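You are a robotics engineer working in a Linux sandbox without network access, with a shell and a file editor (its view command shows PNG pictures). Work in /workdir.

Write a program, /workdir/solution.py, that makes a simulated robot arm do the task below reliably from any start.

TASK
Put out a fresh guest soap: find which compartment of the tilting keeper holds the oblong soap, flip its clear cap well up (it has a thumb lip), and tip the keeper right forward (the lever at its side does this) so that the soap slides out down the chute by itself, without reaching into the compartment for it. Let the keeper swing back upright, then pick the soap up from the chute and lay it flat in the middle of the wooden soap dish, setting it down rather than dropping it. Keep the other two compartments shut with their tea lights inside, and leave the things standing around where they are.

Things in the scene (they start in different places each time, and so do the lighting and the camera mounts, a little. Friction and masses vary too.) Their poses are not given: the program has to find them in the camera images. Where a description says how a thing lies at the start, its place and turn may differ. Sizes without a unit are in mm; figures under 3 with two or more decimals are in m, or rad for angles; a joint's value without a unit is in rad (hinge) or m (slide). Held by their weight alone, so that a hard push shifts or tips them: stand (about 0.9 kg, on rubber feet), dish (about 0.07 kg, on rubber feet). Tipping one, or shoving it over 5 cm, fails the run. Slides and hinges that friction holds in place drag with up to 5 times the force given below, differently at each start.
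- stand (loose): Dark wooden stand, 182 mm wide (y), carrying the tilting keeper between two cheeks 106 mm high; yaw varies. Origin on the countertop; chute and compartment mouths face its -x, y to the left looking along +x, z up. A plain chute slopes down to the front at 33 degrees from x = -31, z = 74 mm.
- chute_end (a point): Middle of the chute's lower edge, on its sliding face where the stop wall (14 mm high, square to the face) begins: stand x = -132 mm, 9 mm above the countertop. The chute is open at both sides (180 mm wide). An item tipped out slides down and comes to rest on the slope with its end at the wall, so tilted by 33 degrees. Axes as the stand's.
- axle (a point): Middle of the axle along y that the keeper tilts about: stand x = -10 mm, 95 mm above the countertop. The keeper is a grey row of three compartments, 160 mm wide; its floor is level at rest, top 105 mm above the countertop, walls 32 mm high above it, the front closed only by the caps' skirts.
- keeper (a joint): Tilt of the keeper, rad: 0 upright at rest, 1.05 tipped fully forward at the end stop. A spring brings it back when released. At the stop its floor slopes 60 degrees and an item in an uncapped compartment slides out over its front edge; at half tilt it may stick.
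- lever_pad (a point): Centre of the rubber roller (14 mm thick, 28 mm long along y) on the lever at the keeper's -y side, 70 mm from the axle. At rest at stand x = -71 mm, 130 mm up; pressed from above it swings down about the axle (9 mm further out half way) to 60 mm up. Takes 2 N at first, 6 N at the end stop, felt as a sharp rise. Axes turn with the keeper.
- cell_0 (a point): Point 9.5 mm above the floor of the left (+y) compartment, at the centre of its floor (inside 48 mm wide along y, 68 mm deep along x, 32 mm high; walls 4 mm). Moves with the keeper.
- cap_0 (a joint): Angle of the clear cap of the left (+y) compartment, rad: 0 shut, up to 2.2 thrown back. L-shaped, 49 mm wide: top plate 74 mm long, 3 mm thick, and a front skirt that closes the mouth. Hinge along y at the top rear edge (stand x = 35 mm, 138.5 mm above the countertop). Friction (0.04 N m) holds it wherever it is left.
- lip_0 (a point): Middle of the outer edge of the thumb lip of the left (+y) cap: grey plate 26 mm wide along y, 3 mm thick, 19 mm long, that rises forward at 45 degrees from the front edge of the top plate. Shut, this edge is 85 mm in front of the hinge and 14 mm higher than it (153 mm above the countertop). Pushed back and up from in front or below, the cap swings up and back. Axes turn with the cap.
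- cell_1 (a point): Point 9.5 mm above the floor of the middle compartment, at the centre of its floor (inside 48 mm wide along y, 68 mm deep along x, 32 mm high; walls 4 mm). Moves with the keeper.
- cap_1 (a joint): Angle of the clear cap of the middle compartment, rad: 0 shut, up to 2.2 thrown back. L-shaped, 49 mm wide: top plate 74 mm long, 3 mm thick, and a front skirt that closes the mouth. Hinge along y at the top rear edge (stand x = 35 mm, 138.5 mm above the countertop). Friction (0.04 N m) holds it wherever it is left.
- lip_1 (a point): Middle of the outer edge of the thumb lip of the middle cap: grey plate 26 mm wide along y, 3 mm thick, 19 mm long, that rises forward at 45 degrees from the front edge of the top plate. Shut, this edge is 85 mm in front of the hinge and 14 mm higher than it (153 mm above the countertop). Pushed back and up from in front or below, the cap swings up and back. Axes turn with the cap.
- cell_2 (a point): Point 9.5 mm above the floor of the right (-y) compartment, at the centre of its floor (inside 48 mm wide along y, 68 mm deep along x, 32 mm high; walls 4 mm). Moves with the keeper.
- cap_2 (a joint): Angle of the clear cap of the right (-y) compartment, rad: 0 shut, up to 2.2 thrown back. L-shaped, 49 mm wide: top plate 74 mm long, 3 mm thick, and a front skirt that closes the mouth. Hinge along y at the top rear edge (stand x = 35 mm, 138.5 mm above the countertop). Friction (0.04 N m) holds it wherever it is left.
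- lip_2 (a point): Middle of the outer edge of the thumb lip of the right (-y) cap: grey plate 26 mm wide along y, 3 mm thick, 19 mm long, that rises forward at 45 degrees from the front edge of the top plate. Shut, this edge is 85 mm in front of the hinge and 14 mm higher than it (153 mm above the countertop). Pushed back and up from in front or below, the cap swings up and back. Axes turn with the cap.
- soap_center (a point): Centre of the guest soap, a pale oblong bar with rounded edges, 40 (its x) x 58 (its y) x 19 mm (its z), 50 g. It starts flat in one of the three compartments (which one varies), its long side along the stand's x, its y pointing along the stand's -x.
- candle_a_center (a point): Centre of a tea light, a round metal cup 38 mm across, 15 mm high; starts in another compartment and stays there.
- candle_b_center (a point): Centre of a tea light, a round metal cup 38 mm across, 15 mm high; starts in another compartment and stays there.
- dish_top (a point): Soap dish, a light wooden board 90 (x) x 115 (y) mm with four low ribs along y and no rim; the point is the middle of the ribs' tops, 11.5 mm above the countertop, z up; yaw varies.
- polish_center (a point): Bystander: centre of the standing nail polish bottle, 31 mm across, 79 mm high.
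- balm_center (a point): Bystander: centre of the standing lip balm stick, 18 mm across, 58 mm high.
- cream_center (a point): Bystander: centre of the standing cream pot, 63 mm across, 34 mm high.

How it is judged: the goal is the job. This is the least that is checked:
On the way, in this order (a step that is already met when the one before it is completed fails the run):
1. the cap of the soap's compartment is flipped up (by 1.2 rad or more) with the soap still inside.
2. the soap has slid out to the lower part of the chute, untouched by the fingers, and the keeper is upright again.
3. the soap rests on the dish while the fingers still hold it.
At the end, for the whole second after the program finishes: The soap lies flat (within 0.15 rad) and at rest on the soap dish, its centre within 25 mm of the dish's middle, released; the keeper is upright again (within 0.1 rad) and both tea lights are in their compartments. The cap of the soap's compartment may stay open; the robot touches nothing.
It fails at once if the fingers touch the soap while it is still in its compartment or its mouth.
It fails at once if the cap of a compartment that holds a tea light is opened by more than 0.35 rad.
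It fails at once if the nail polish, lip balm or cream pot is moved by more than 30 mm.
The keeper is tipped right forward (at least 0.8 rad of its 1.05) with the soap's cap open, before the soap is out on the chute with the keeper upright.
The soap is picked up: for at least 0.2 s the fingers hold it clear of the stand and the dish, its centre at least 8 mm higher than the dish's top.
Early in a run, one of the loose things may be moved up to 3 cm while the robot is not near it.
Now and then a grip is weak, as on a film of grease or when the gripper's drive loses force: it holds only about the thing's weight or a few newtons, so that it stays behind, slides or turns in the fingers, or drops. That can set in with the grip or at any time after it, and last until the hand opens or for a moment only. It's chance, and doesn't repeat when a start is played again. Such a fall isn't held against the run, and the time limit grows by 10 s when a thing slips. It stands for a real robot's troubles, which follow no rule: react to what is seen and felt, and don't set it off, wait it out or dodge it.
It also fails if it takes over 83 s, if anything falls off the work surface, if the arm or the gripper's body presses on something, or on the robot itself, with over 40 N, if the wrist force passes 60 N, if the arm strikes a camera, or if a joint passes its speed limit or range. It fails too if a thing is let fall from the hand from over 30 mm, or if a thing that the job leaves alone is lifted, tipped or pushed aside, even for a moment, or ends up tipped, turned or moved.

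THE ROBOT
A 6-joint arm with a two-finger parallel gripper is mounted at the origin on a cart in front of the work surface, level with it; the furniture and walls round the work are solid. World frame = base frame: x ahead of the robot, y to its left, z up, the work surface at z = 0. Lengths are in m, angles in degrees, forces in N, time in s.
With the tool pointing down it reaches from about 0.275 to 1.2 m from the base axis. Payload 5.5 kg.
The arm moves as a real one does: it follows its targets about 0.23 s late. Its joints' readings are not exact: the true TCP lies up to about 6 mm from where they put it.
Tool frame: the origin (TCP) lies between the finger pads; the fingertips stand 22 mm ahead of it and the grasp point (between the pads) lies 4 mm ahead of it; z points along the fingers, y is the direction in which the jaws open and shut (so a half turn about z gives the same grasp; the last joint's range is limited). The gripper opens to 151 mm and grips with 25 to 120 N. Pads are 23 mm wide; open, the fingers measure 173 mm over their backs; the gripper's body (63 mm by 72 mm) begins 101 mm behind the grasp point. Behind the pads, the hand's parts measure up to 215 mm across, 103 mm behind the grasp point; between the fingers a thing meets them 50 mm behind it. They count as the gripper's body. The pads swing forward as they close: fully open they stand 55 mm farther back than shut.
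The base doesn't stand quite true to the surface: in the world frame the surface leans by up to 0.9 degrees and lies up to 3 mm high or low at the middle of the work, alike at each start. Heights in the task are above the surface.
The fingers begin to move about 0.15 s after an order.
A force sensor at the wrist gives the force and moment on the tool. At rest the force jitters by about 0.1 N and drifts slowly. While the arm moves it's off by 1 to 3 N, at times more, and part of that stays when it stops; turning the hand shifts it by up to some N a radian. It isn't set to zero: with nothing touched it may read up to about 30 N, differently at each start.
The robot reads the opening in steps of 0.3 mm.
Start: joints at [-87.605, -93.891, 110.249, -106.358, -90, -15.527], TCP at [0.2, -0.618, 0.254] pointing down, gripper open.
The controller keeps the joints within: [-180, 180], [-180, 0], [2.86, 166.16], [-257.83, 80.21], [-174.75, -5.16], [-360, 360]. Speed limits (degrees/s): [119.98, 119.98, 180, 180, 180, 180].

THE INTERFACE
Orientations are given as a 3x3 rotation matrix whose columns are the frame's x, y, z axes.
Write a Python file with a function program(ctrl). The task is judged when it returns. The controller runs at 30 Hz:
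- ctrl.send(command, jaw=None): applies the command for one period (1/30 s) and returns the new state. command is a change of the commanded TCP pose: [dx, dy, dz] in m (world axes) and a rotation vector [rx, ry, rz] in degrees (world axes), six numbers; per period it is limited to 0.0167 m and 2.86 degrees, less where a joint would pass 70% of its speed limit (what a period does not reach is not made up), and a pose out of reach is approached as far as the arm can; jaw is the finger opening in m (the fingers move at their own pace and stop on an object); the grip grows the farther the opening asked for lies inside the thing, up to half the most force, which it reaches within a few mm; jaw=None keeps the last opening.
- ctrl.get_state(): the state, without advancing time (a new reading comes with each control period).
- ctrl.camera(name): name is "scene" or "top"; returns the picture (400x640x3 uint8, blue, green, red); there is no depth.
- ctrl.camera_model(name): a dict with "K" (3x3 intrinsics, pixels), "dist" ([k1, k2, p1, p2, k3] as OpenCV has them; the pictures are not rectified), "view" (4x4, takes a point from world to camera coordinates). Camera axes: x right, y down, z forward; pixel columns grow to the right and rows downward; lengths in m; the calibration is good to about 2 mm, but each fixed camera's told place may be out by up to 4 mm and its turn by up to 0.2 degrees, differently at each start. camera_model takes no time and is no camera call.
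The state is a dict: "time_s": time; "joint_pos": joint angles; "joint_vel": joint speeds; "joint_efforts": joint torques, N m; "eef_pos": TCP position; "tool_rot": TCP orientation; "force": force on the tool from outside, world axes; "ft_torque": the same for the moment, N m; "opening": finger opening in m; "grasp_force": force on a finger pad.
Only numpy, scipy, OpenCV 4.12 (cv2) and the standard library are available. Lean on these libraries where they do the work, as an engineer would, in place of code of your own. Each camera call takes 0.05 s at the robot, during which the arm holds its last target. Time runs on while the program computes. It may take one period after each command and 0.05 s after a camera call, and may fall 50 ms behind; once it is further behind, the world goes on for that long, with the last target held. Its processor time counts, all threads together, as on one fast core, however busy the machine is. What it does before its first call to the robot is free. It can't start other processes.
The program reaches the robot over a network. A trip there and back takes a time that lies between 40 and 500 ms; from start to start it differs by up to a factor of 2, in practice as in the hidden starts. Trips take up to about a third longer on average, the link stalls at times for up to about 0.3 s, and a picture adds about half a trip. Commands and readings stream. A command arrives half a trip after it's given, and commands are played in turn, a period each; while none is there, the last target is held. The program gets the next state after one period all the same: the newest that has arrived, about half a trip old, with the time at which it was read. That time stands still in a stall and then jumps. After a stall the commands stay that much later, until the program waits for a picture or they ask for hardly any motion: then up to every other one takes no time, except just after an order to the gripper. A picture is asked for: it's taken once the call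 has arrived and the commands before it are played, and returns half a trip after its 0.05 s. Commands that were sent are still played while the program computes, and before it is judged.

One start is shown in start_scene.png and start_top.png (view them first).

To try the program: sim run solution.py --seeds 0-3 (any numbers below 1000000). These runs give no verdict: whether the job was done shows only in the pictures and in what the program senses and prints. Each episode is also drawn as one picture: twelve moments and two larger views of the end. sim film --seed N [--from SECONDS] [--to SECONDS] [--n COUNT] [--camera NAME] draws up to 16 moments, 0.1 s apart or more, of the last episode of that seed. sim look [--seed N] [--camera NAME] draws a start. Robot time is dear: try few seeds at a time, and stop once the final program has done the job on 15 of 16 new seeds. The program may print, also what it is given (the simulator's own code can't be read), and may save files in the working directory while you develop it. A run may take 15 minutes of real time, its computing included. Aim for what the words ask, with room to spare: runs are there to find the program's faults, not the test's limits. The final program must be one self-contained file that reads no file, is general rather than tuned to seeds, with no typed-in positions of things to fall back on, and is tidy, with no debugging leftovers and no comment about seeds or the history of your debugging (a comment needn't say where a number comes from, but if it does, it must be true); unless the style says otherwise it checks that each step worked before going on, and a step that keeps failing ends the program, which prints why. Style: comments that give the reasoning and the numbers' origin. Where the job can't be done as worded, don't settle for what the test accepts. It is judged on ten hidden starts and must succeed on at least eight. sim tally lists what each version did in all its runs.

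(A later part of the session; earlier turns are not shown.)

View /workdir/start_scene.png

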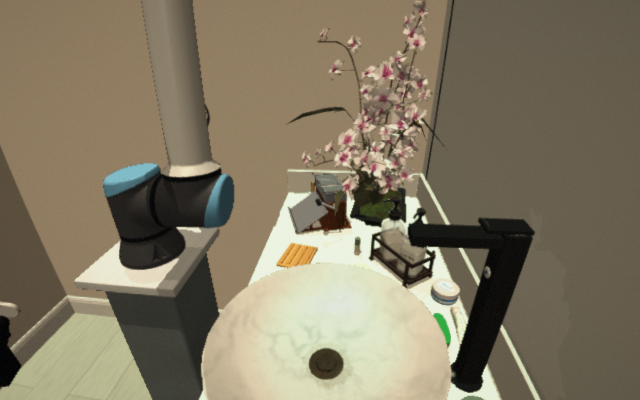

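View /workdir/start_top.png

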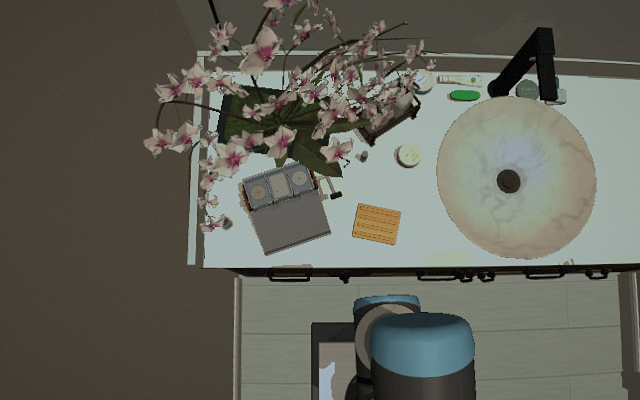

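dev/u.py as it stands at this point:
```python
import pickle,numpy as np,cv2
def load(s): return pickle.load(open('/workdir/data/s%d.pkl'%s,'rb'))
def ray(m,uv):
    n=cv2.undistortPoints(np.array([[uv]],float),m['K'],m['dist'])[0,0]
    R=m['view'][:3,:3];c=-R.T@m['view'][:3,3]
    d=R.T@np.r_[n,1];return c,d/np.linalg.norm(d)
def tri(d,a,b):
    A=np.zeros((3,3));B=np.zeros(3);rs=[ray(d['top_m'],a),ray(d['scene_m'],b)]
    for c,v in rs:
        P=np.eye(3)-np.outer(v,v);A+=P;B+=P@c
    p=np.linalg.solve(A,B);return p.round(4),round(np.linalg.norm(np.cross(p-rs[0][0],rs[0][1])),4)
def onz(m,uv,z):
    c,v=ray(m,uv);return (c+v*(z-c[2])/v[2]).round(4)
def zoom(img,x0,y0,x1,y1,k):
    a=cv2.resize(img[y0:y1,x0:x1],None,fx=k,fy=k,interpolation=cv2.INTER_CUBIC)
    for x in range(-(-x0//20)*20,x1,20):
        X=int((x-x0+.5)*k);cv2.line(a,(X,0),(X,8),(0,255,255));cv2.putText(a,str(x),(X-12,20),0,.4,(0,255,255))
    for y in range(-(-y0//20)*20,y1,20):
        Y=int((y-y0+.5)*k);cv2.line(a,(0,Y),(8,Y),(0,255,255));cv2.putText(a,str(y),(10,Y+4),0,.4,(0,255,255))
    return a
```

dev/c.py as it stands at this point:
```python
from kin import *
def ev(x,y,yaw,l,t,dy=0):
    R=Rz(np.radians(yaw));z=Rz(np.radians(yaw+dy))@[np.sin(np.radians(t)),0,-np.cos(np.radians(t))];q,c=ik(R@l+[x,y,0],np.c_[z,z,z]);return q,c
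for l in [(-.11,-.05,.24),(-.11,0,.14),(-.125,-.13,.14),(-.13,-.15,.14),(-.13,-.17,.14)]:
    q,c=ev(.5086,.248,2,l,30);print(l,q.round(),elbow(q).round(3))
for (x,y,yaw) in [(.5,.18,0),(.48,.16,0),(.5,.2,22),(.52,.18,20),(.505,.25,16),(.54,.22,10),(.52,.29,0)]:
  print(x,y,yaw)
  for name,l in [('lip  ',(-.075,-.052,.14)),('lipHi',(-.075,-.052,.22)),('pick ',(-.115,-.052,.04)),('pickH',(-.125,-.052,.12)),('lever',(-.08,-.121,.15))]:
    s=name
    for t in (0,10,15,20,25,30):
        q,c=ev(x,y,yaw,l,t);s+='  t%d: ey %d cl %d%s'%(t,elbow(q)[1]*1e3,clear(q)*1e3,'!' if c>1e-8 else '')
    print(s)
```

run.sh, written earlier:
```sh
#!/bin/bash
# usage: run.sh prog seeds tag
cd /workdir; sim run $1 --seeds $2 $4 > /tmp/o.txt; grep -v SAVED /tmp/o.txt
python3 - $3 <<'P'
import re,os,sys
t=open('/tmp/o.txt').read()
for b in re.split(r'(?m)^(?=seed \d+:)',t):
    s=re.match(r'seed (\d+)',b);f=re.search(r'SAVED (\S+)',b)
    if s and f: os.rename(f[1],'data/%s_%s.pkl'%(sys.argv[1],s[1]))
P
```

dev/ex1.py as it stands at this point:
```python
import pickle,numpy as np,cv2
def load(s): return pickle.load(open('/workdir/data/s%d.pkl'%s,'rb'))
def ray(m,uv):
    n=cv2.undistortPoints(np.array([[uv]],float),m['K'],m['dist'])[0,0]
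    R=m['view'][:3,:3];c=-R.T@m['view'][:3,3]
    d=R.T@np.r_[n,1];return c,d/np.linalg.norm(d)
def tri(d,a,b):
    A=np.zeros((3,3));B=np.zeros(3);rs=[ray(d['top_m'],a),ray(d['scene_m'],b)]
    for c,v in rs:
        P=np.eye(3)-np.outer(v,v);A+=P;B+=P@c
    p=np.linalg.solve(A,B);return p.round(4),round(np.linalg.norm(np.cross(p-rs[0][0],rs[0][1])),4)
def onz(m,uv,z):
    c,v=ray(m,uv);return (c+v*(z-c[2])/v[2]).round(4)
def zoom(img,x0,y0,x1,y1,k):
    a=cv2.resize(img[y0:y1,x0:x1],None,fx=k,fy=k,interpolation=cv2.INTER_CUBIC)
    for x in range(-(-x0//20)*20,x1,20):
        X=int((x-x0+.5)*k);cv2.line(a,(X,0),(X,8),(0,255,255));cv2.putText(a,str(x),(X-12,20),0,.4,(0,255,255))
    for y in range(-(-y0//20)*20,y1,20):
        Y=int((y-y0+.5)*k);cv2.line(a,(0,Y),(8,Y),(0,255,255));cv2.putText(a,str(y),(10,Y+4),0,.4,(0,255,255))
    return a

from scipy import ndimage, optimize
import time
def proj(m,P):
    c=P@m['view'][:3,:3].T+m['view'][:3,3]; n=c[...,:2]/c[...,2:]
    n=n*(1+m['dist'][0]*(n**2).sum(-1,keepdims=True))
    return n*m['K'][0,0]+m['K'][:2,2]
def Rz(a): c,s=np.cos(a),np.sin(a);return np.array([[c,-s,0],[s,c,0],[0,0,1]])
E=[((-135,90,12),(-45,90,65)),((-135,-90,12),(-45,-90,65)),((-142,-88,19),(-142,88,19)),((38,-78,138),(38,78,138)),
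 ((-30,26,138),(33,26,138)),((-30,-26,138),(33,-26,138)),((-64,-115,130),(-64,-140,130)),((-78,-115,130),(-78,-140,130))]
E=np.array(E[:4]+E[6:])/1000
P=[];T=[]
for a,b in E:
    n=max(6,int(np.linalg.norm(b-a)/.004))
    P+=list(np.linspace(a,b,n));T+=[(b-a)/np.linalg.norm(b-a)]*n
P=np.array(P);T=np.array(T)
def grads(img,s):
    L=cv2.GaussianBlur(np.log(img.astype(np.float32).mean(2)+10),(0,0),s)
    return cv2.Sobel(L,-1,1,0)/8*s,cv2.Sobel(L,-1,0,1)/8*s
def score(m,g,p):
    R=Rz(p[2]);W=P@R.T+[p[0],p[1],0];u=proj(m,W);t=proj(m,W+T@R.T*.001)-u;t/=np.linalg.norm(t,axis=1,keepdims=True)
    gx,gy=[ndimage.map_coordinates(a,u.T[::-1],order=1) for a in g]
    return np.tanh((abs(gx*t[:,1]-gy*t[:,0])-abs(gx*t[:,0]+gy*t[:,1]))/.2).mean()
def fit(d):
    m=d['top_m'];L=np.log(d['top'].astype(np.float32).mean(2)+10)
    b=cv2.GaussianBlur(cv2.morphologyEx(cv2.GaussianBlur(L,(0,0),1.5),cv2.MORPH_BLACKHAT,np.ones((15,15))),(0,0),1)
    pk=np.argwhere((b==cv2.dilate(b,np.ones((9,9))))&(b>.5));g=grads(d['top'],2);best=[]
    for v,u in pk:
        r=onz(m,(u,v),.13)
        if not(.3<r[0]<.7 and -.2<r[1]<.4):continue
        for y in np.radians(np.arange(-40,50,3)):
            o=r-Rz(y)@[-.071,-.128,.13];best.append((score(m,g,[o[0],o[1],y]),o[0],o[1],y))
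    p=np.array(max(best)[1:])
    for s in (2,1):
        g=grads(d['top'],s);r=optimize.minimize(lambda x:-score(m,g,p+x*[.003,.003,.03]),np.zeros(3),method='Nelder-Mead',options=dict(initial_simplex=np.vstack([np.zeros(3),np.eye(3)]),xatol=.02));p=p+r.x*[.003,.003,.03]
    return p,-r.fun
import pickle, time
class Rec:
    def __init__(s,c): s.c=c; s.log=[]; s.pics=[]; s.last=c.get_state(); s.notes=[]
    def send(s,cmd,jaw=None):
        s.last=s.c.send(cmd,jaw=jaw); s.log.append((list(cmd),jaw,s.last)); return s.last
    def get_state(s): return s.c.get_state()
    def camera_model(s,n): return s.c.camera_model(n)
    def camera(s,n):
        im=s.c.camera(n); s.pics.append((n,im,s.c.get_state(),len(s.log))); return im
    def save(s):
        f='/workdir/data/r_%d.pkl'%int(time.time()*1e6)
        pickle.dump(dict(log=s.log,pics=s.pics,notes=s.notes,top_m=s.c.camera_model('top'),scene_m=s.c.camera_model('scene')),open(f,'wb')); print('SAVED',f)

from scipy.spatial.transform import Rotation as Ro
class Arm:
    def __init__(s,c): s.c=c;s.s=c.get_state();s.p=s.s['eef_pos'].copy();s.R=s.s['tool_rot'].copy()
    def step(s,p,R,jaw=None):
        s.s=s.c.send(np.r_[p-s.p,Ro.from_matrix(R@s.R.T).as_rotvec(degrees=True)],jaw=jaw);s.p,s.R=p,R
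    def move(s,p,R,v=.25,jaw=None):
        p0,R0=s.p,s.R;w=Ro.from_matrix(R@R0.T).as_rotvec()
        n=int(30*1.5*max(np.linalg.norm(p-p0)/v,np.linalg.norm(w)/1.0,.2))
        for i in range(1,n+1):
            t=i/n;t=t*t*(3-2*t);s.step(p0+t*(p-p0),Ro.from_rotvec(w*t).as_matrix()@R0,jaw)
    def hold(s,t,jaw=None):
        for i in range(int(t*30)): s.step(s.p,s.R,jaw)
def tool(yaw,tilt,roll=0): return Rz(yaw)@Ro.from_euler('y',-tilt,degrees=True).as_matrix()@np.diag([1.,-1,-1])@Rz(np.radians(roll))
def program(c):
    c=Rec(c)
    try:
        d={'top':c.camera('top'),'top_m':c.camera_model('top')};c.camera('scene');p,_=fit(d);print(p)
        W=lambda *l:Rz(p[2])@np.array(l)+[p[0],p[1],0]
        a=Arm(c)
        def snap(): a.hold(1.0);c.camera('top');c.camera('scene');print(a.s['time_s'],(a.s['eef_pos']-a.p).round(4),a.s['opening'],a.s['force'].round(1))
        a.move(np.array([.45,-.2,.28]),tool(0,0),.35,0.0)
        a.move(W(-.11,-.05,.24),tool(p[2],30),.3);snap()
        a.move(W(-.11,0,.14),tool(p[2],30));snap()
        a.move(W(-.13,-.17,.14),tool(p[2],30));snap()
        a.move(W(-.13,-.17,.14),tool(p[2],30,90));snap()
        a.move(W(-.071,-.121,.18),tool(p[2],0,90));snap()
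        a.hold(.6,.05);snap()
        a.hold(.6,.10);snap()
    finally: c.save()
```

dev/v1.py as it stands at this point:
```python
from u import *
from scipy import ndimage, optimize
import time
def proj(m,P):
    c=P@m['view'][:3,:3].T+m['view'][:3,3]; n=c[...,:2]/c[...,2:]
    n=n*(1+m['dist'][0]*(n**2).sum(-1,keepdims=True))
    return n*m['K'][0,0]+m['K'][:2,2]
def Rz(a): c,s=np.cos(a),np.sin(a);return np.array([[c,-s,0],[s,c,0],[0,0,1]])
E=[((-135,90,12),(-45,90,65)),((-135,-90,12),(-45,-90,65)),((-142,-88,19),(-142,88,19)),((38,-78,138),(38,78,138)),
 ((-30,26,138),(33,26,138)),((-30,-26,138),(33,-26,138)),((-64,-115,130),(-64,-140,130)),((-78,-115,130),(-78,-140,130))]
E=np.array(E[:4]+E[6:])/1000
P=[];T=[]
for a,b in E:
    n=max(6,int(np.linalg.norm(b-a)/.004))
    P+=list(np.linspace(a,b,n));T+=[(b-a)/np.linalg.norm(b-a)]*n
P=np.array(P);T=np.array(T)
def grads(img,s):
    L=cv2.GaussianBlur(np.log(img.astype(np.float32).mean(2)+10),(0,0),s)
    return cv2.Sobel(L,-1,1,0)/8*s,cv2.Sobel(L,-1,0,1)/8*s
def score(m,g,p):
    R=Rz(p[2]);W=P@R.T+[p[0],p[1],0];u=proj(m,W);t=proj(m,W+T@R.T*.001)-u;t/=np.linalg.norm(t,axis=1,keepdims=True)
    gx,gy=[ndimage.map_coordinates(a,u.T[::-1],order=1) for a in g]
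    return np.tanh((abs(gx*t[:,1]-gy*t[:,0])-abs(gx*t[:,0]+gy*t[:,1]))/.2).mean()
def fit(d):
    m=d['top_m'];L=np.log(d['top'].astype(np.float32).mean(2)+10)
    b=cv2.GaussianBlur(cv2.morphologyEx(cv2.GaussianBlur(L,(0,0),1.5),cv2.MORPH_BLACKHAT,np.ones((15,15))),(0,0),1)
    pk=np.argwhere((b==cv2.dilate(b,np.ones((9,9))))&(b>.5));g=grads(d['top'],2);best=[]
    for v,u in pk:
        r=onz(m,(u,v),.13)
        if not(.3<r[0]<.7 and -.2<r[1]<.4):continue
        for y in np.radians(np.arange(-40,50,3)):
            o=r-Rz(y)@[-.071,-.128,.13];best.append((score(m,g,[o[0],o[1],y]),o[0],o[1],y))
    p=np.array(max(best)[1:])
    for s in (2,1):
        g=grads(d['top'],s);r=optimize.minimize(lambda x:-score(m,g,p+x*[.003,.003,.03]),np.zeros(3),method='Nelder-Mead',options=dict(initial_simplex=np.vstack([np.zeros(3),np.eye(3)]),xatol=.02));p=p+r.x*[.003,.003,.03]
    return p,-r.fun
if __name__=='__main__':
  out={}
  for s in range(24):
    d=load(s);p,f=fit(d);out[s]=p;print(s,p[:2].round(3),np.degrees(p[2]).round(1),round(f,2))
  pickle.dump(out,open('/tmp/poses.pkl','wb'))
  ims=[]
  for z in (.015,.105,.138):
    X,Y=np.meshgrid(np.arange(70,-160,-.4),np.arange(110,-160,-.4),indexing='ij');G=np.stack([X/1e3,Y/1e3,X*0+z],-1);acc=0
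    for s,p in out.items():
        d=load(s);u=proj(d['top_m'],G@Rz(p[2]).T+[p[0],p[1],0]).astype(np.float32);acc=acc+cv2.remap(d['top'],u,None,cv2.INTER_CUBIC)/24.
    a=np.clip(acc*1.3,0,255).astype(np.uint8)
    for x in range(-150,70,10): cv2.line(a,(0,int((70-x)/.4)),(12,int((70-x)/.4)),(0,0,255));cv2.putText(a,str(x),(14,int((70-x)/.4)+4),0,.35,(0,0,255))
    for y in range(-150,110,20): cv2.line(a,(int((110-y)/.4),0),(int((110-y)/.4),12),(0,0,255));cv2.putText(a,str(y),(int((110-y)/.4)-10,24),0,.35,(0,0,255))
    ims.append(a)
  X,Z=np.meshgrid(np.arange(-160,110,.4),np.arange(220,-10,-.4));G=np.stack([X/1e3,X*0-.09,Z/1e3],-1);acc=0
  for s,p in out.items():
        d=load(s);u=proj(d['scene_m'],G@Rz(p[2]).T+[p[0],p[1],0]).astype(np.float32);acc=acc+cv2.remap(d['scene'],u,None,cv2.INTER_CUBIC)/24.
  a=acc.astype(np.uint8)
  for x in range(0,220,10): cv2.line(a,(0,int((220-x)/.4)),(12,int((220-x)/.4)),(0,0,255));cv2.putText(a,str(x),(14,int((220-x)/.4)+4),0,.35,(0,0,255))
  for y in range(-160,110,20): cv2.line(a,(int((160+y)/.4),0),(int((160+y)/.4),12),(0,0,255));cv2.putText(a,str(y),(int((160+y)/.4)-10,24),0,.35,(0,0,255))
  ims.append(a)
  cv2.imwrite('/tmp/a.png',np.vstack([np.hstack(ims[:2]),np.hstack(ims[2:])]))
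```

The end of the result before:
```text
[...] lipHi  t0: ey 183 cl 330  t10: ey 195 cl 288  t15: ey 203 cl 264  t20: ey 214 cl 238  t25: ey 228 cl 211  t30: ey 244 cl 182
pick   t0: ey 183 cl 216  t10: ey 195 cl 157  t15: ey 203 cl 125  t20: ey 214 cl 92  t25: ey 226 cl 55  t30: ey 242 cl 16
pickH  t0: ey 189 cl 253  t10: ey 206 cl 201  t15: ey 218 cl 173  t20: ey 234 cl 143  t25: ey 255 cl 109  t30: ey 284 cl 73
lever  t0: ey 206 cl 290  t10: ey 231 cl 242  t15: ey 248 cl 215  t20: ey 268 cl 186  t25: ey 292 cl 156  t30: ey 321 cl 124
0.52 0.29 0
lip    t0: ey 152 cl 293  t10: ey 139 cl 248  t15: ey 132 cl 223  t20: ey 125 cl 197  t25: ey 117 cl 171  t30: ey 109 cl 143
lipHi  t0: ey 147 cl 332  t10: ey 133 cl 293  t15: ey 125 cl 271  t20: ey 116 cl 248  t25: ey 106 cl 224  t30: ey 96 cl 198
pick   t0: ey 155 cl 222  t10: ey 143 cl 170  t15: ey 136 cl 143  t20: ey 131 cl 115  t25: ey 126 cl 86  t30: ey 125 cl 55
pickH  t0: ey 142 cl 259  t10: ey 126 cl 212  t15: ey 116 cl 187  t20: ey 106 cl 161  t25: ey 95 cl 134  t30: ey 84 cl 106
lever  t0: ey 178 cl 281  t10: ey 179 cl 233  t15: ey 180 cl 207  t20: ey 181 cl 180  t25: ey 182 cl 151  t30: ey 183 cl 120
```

```bash
cd /workdir/dev; python3 - <<'E'
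t=open('ex1.py').read()
a=t.index("        a.move(W(-.11,-.05,.24)");b=t.index("    finally")
t=t[:a]+'''        a.move(W(-.10,0,.22),tool(p[2],28),.3);snap()
        a.move(W(-.10,0,.15),tool(p[2],28));snap()
        a.move(W(-.10,0,.15),tool(p[2],28,90));snap()
        a.move(W(-.10,-.06,.20),tool(p[2],0,90))
        a.move(W(-.071,-.121,.18),tool(p[2],0,90));snap()
        a.move(W(-.071,-.25,.10+.08),tool(p[2],0,90));snap()
        a.hold(.6,.04);snap()
        a.hold(.6,.07);snap()
'''+t[b:]
open('ex1.py','w').write(t)
E
./run.sh dev/ex1.py 16 e1
python3 -c "
from u import *
r=pickle.load(open('../data/e1_16.pkl','rb'))
T=[zoom(p[1],240,160,420,320,3) for p in r['pics'][2:] if p[0]=='top'];S=[zoom(p[1],230,90,365,220,4) for p in r['pics'][2:] if p[0]=='scene']
cv2.imwrite('/tmp/a.png',np.vstack([np.hstack(T[:4]),np.hstack(S[:4])]));cv2.imwrite('/tmp/b.png',np.vstack([np.hstack(T[4:]),np.hstack(S[4:])]))"
```

View /tmp/a.png

View /tmp/b.png

```text
seed 16: ran (23.27 s, 0.09 s of it while the program computed)
  peaks (forces smoothed over 0.04 s; joint_speed as a share of its limit): {'wrist_N': 1.71, 'joint_speed': 0.42}
  printed:
    [0.50855987 0.24822173 0.03482964]
    5.8833 [-0. -0.  0.] 0.0 [ 6.  -1.5  6.2]
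    7.925 [ 0.     -0.      0.0001] 0.0 [ 5.8 -1.5  6.2]
    11.975 [-0. -0.  0.] 0.0 [ 5.5 -1.5  6. ]
    14.625 [-0.      0.0001  0.    ] 0.0 [ 5.1 -1.4  6. ]
    16.9583 [-0.  0. -0.] 0.0 [ 5.5 -1.5  6.2]
    19.125 [-0.  0.  0.] 0.040095 [ 5.5 -1.4  6.2]
    21.3167 [-0.  0. -0.] 0.070092 [ 5.5 -1.5  6.2]
seed 16 drawn, picture: /workdir/pics/film_26_16.png
1 run
```

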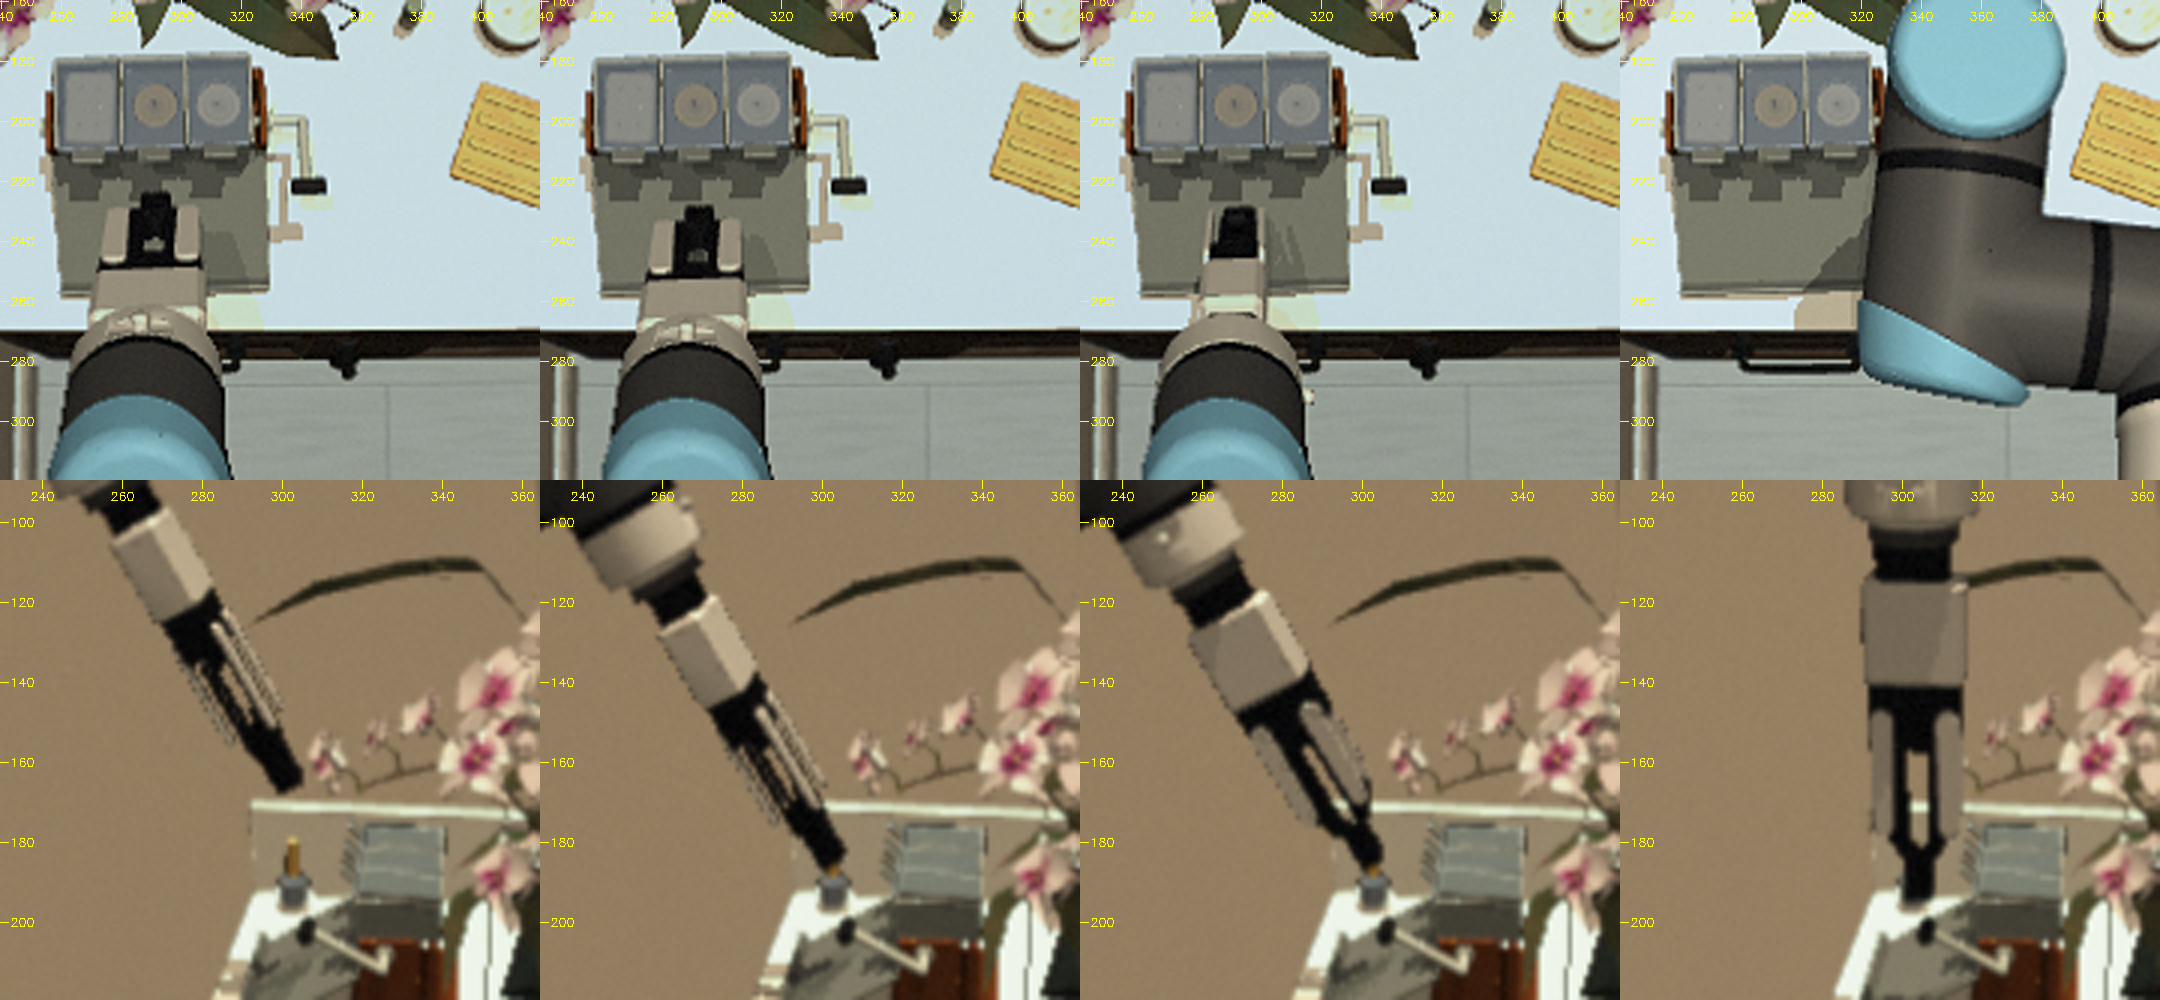

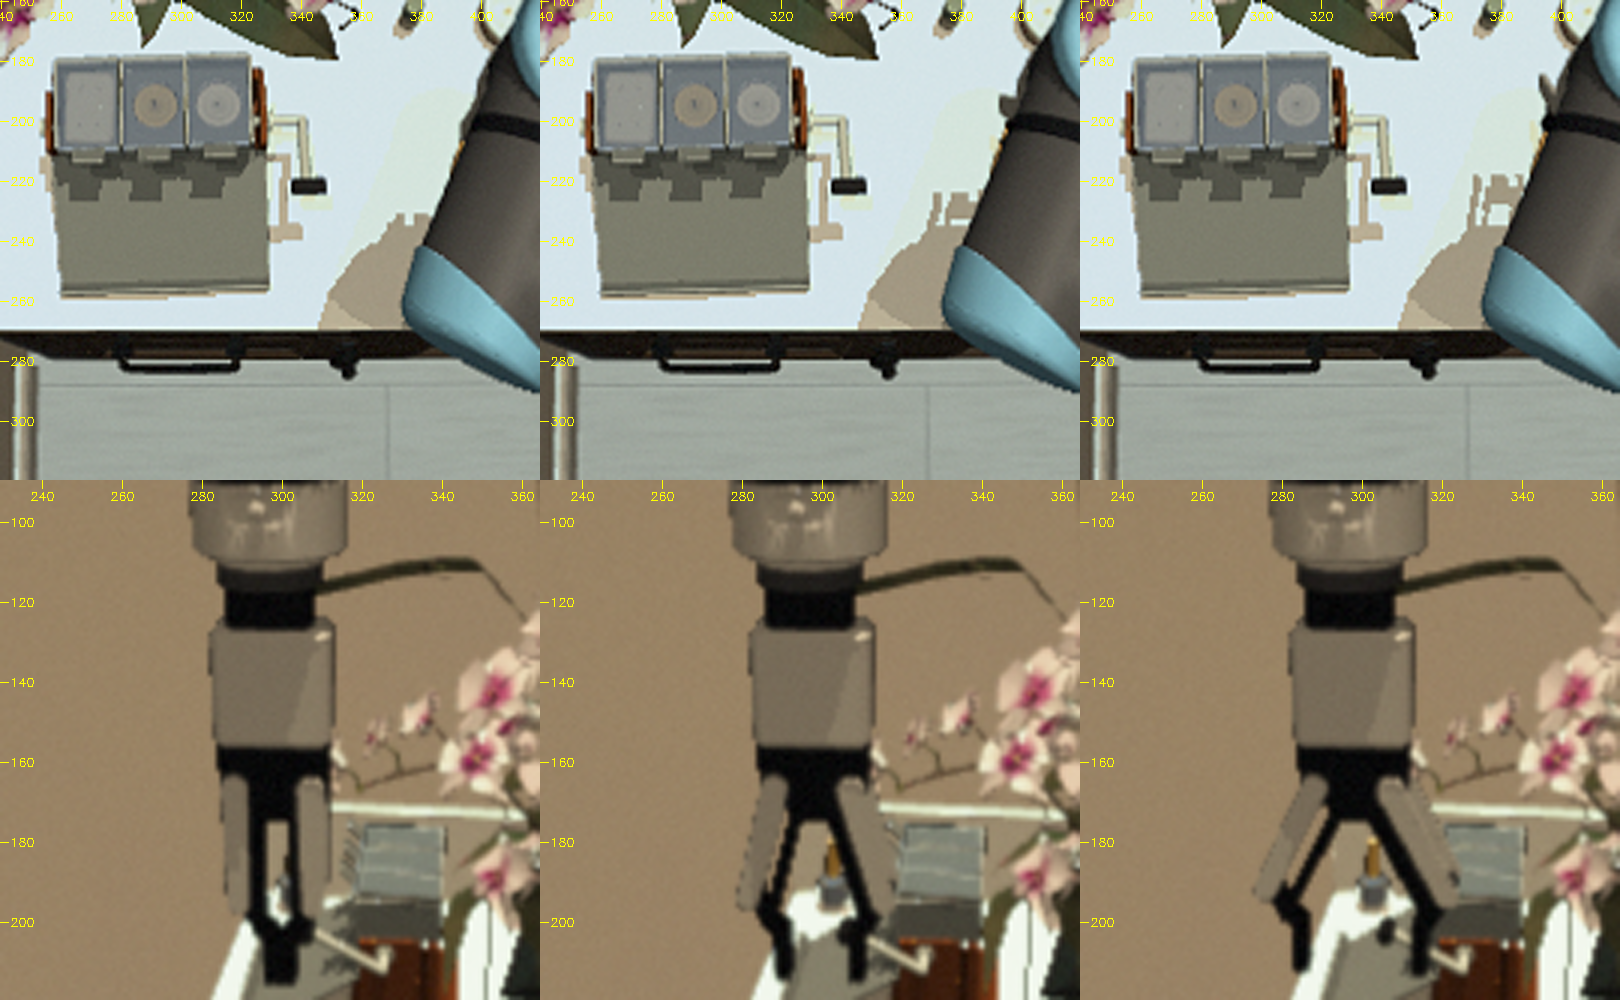

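```bash
cd /workdir/dev; cat > c.py <<'E'
from v1 import *
r=pickle.load(open('../data/e1_16.pkl','rb'));P=r['pics'][2:]
def rect(i,ax,off=0):
    n,im,s,_=P[i];A,Z=np.meshgrid(np.arange(-70,70,.3),np.arange(-130,50,.3));G=np.zeros(A.shape+(3,));G[...,ax]=A/1e3;G[...,2]=Z/1e3;G[...,1-ax]=off
    u=proj(r[n+'_m'],G@s['tool_rot'].T+s['eef_pos']).astype(np.float32);a=cv2.remap(im,u,None,cv2.INTER_CUBIC);a=(255*(a/255.)**.7).astype(np.uint8)
    for x in range(-130,50,10): cv2.line(a,(0,int((130+x)/.3)),(470,int((130+x)/.3)),(0,0,160) if x else (0,255,0));cv2.putText(a,str(x),(4,int((130+x)/.3)-2),0,.35,(0,0,255))
    for y in range(-60,70,10): cv2.line(a,(int((70+y)/.3),0),(int((70+y)/.3),12 if y else 600),(0,0,255));cv2.putText(a,str(y),(int((70+y)/.3)-10,24),0,.35,(0,0,255))
    return a
cv2.imwrite('/tmp/a.png',np.vstack([np.hstack([rect(0,1,.0115),rect(1,0),rect(2,1,.0115),rect(4,0,.011)]),np.hstack([rect(7,1),rect(9,1),rect(11,1),rect(13,1)])]))
L=r['log'];t=np.array([l[2]['time_s'] for l in L]);F=np.array([l[2]['force'] for l in L]);p=np.array([l[2]['eef_pos'] for l in L]);c=np.cumsum([l[0][:3] for l in L],0)+p[0]
for i in range(160,215,2): print(i,t[i],(c[i]*1e3).round(1),(p[i]*1e3).round(1),F[i].round(2))
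print([(round(l[2]['time_s'],2),round(l[2]['opening']*1e3,1)) for l in L[:60:3]])
E
python3 c.py
```

View /tmp/a.png

```text
160 6.6167 [408.6 244.7 214.8] [408.6 244.7 220. ] [ 5.93 -1.6   6.24]
162 6.6833 [408.6 244.7 201.9] [408.6 244.7 220. ] [ 6.08 -1.46  6.26]
164 6.7583 [408.6 244.7 185. ] [408.6 244.7 220. ] [ 5.99 -1.52  6.29]
166 6.825 [408.6 244.7 168.2] [408.6 244.7 219.9] [ 5.99 -1.73  6.91]
168 6.8917 [408.6 244.7 155.2] [408.8 244.8 218.2] [ 5.88 -1.56  7.96]
170 6.9583 [408.6 244.7 150. ] [409.  244.9 212.7] [ 6.15 -1.68  9.01]
172 7.0083 [408.6 244.7 150. ] [409.2 244.9 206. ] [ 6.08 -0.78  7.04]
174 7.0833 [408.6 244.7 150. ] [409.5 245.  193. ] [ 6.16 -0.6   6.  ]
176 7.1333 [408.6 244.7 150. ] [409.5 245.  183.2] [ 5.54 -0.73  5.56]
178 7.225 [408.6 244.7 150. ] [409.1 244.9 167.5] [ 5.76 -1.83  4.12]
180 7.2833 [408.6 244.7 150. ] [408.9 244.8 160.7] [ 5.23 -1.84  4.52]
182 7.35 [408.6 244.7 150. ] [408.7 244.8 156. ] [ 5.69 -1.43  5.7 ]
184 7.425 [408.6 244.7 150. ] [408.6 244.7 153. ] [ 5.97 -1.35  5.89]
186 7.4667 [408.6 244.7 150. ] [408.6 244.7 152.1] [ 5.53 -1.25  6.38]
188 7.5667 [408.6 244.7 150. ] [408.6 244.7 150.8] [ 5.5  -1.39  6.14]
190 7.6167 [408.6 244.7 150. ] [408.6 244.7 150.5] [ 5.7  -1.73  6.36]
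192 7.6917 [408.6 244.7 150. ] [408.6 244.7 150.3] [ 5.84 -1.47  6.19]
194 7.7583 [408.6 244.7 150. ] [408.6 244.7 150.1] [ 5.86 -1.41  6.37]
196 7.825 [408.6 244.7 150. ] [408.6 244.7 150.1] [ 5.59 -1.43  6.31]
198 7.8833 [408.6 244.7 150. ] [408.6 244.7 150. ] [ 5.79 -1.61  6.4 ]
200 7.925 [408.6 244.7 150. ] [408.6 244.7 150.1] [ 5.77 -1.51  6.24]
202 8.7167 [408.6 244.7 150. ] [408.6 244.7 150. ] [ 5.85 -1.39  6.39]
204 8.7833 [408.6 244.7 150. ] [408.6 244.7 150. ] [ 5.85 -1.53  6.48]
206 8.825 [408.6 244.7 150. ] [408.6 244.7 150. ] [ 5.74 -1.59  6.42]
208 8.825 [408.6 244.7 150. ] [408.6 244.7 150. ] [ 5.74 -1.59  6.42]
210 8.825 [408.6 244.7 150. ] [408.6 244.7 150. ] [ 5.74 -1.59  6.42]
212 9.0417 [408.6 244.7 150. ] [408.6 244.7 150. ] [ 5.92 -1.26  6.29]
214 9.0917 [408.6 244.7 150. ] [408.6 244.7 150. ] [ 6.01 -1.06  6.35]
[(0.62, 150.9), (0.72, 150.9), (0.83, 150.9), (0.93, 147.9), (1.03, 136.6), (1.13, 121.5), (1.2, 109.6), (1.34, 82.0), (1.43, 67.1), (1.54, 49.9), (1.63, 35.0), (1.73, 19.3), (1.83, 3.3), (1.93, 0.0), (2.03, 0.0), (2.14, 0.0), (2.23, 0.0), (2.32, 0.0), (2.42, 0.0), (2.53, -0.0)]
```

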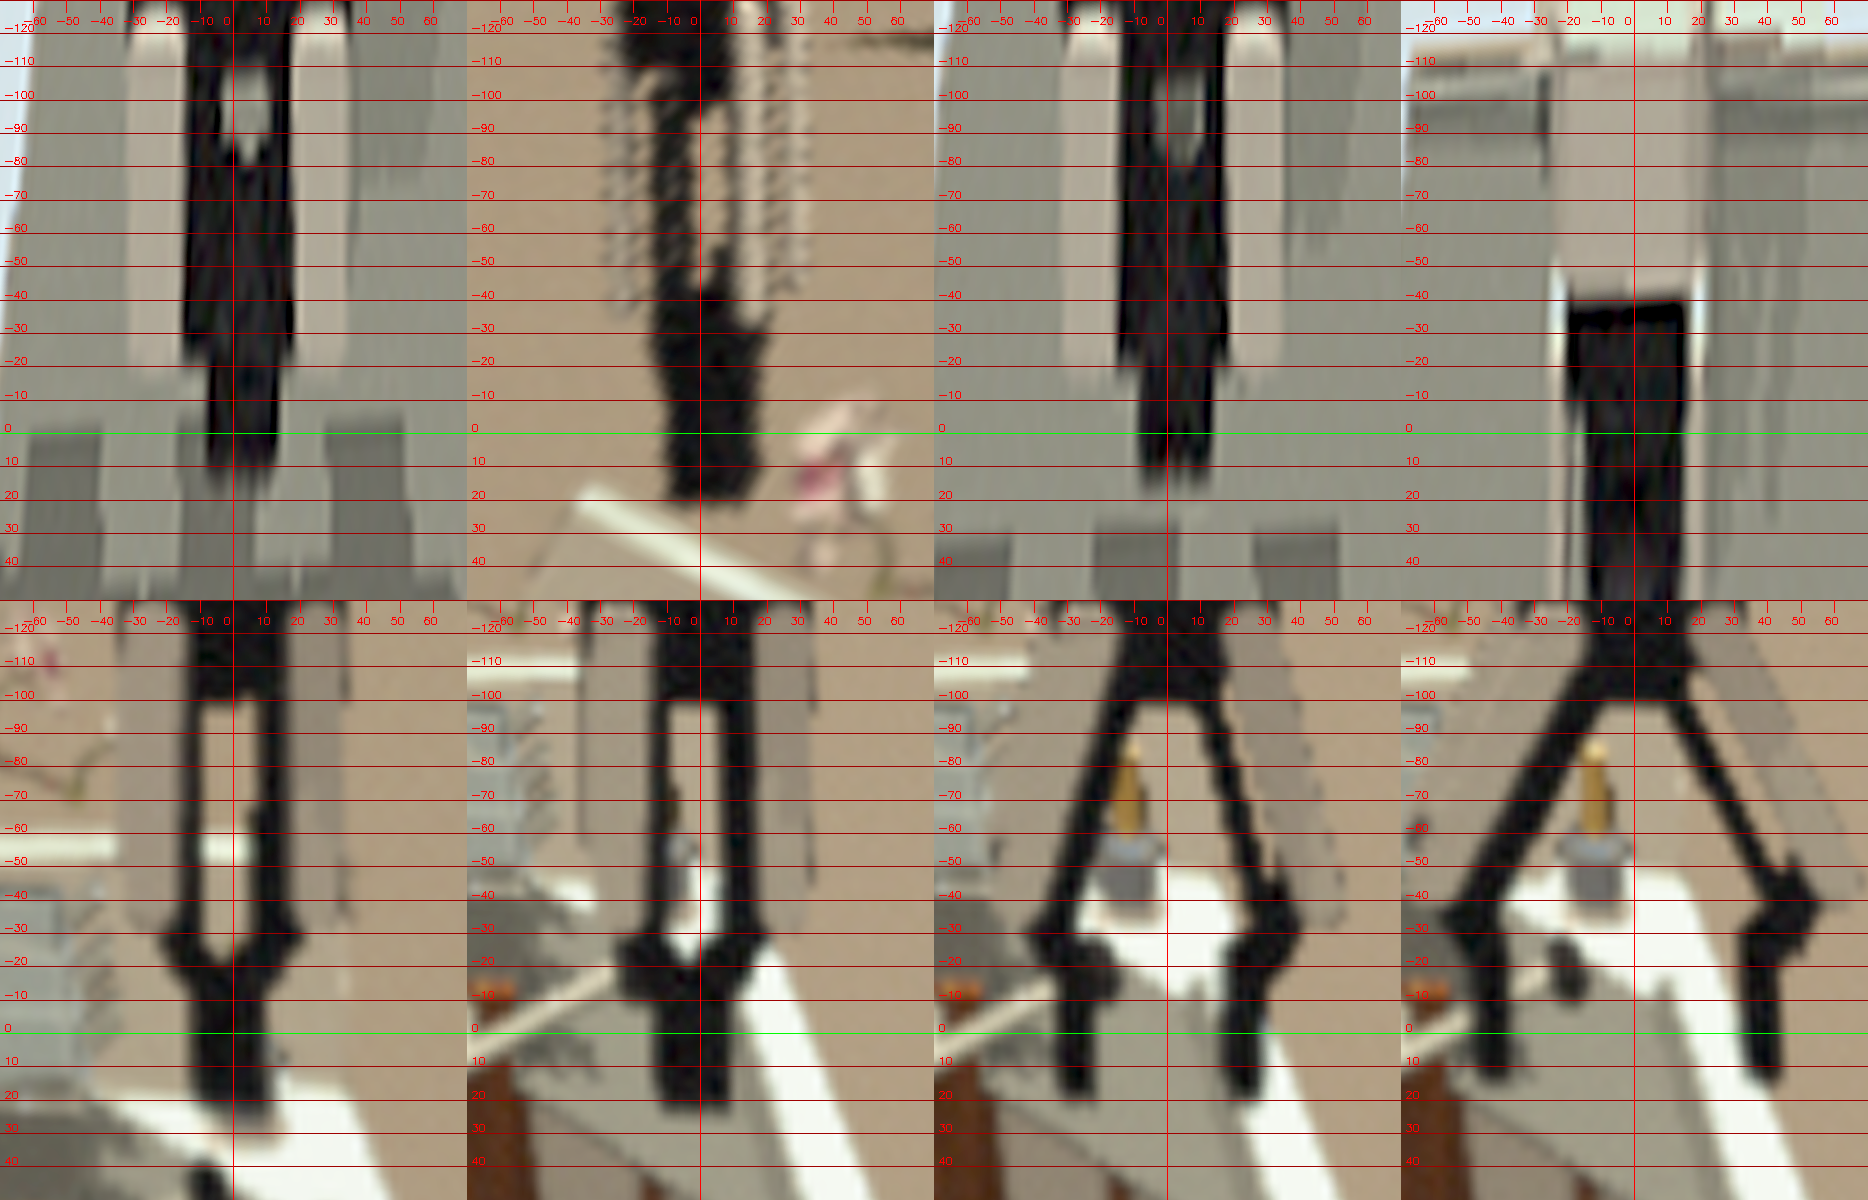

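```bash
cd /workdir; (for s in $(seq 100 199); do p=$(sim look --seed $s --camera top | sed 's/picture: //'); mv $p data/top_$s.png;  done) > /tmp/look.log 2>&1 &
cd /workdir/dev; cat > c.py <<'E'
from v1 import *
out=pickle.load(open('/tmp/poses.pkl','rb'));T=[]
X,Y=np.meshgrid(np.arange(45,-60,-.5),np.arange(95,-95,-.5),indexing='ij');G=np.stack([X/1e3,Y/1e3,X*0+.122],-1)
for s,p in out.items():
    d=load(s);u=proj(d['top_m'],G@Rz(p[2]).T+[p[0],p[1],0]).astype(np.float32);a=cv2.remap(d['top'],u,None,cv2.INTER_CUBIC);a=cv2.convertScaleAbs(a,alpha=1.5);cv2.putText(a,str(s),(3,200),0,.6,(0,255,255),2);T.append(a)
cv2.imwrite('/tmp/a.png',np.vstack([np.hstack(T[i*4:i*4+4]) for i in range(6)]))
E
python3 c.py
```

View /tmp/a.png

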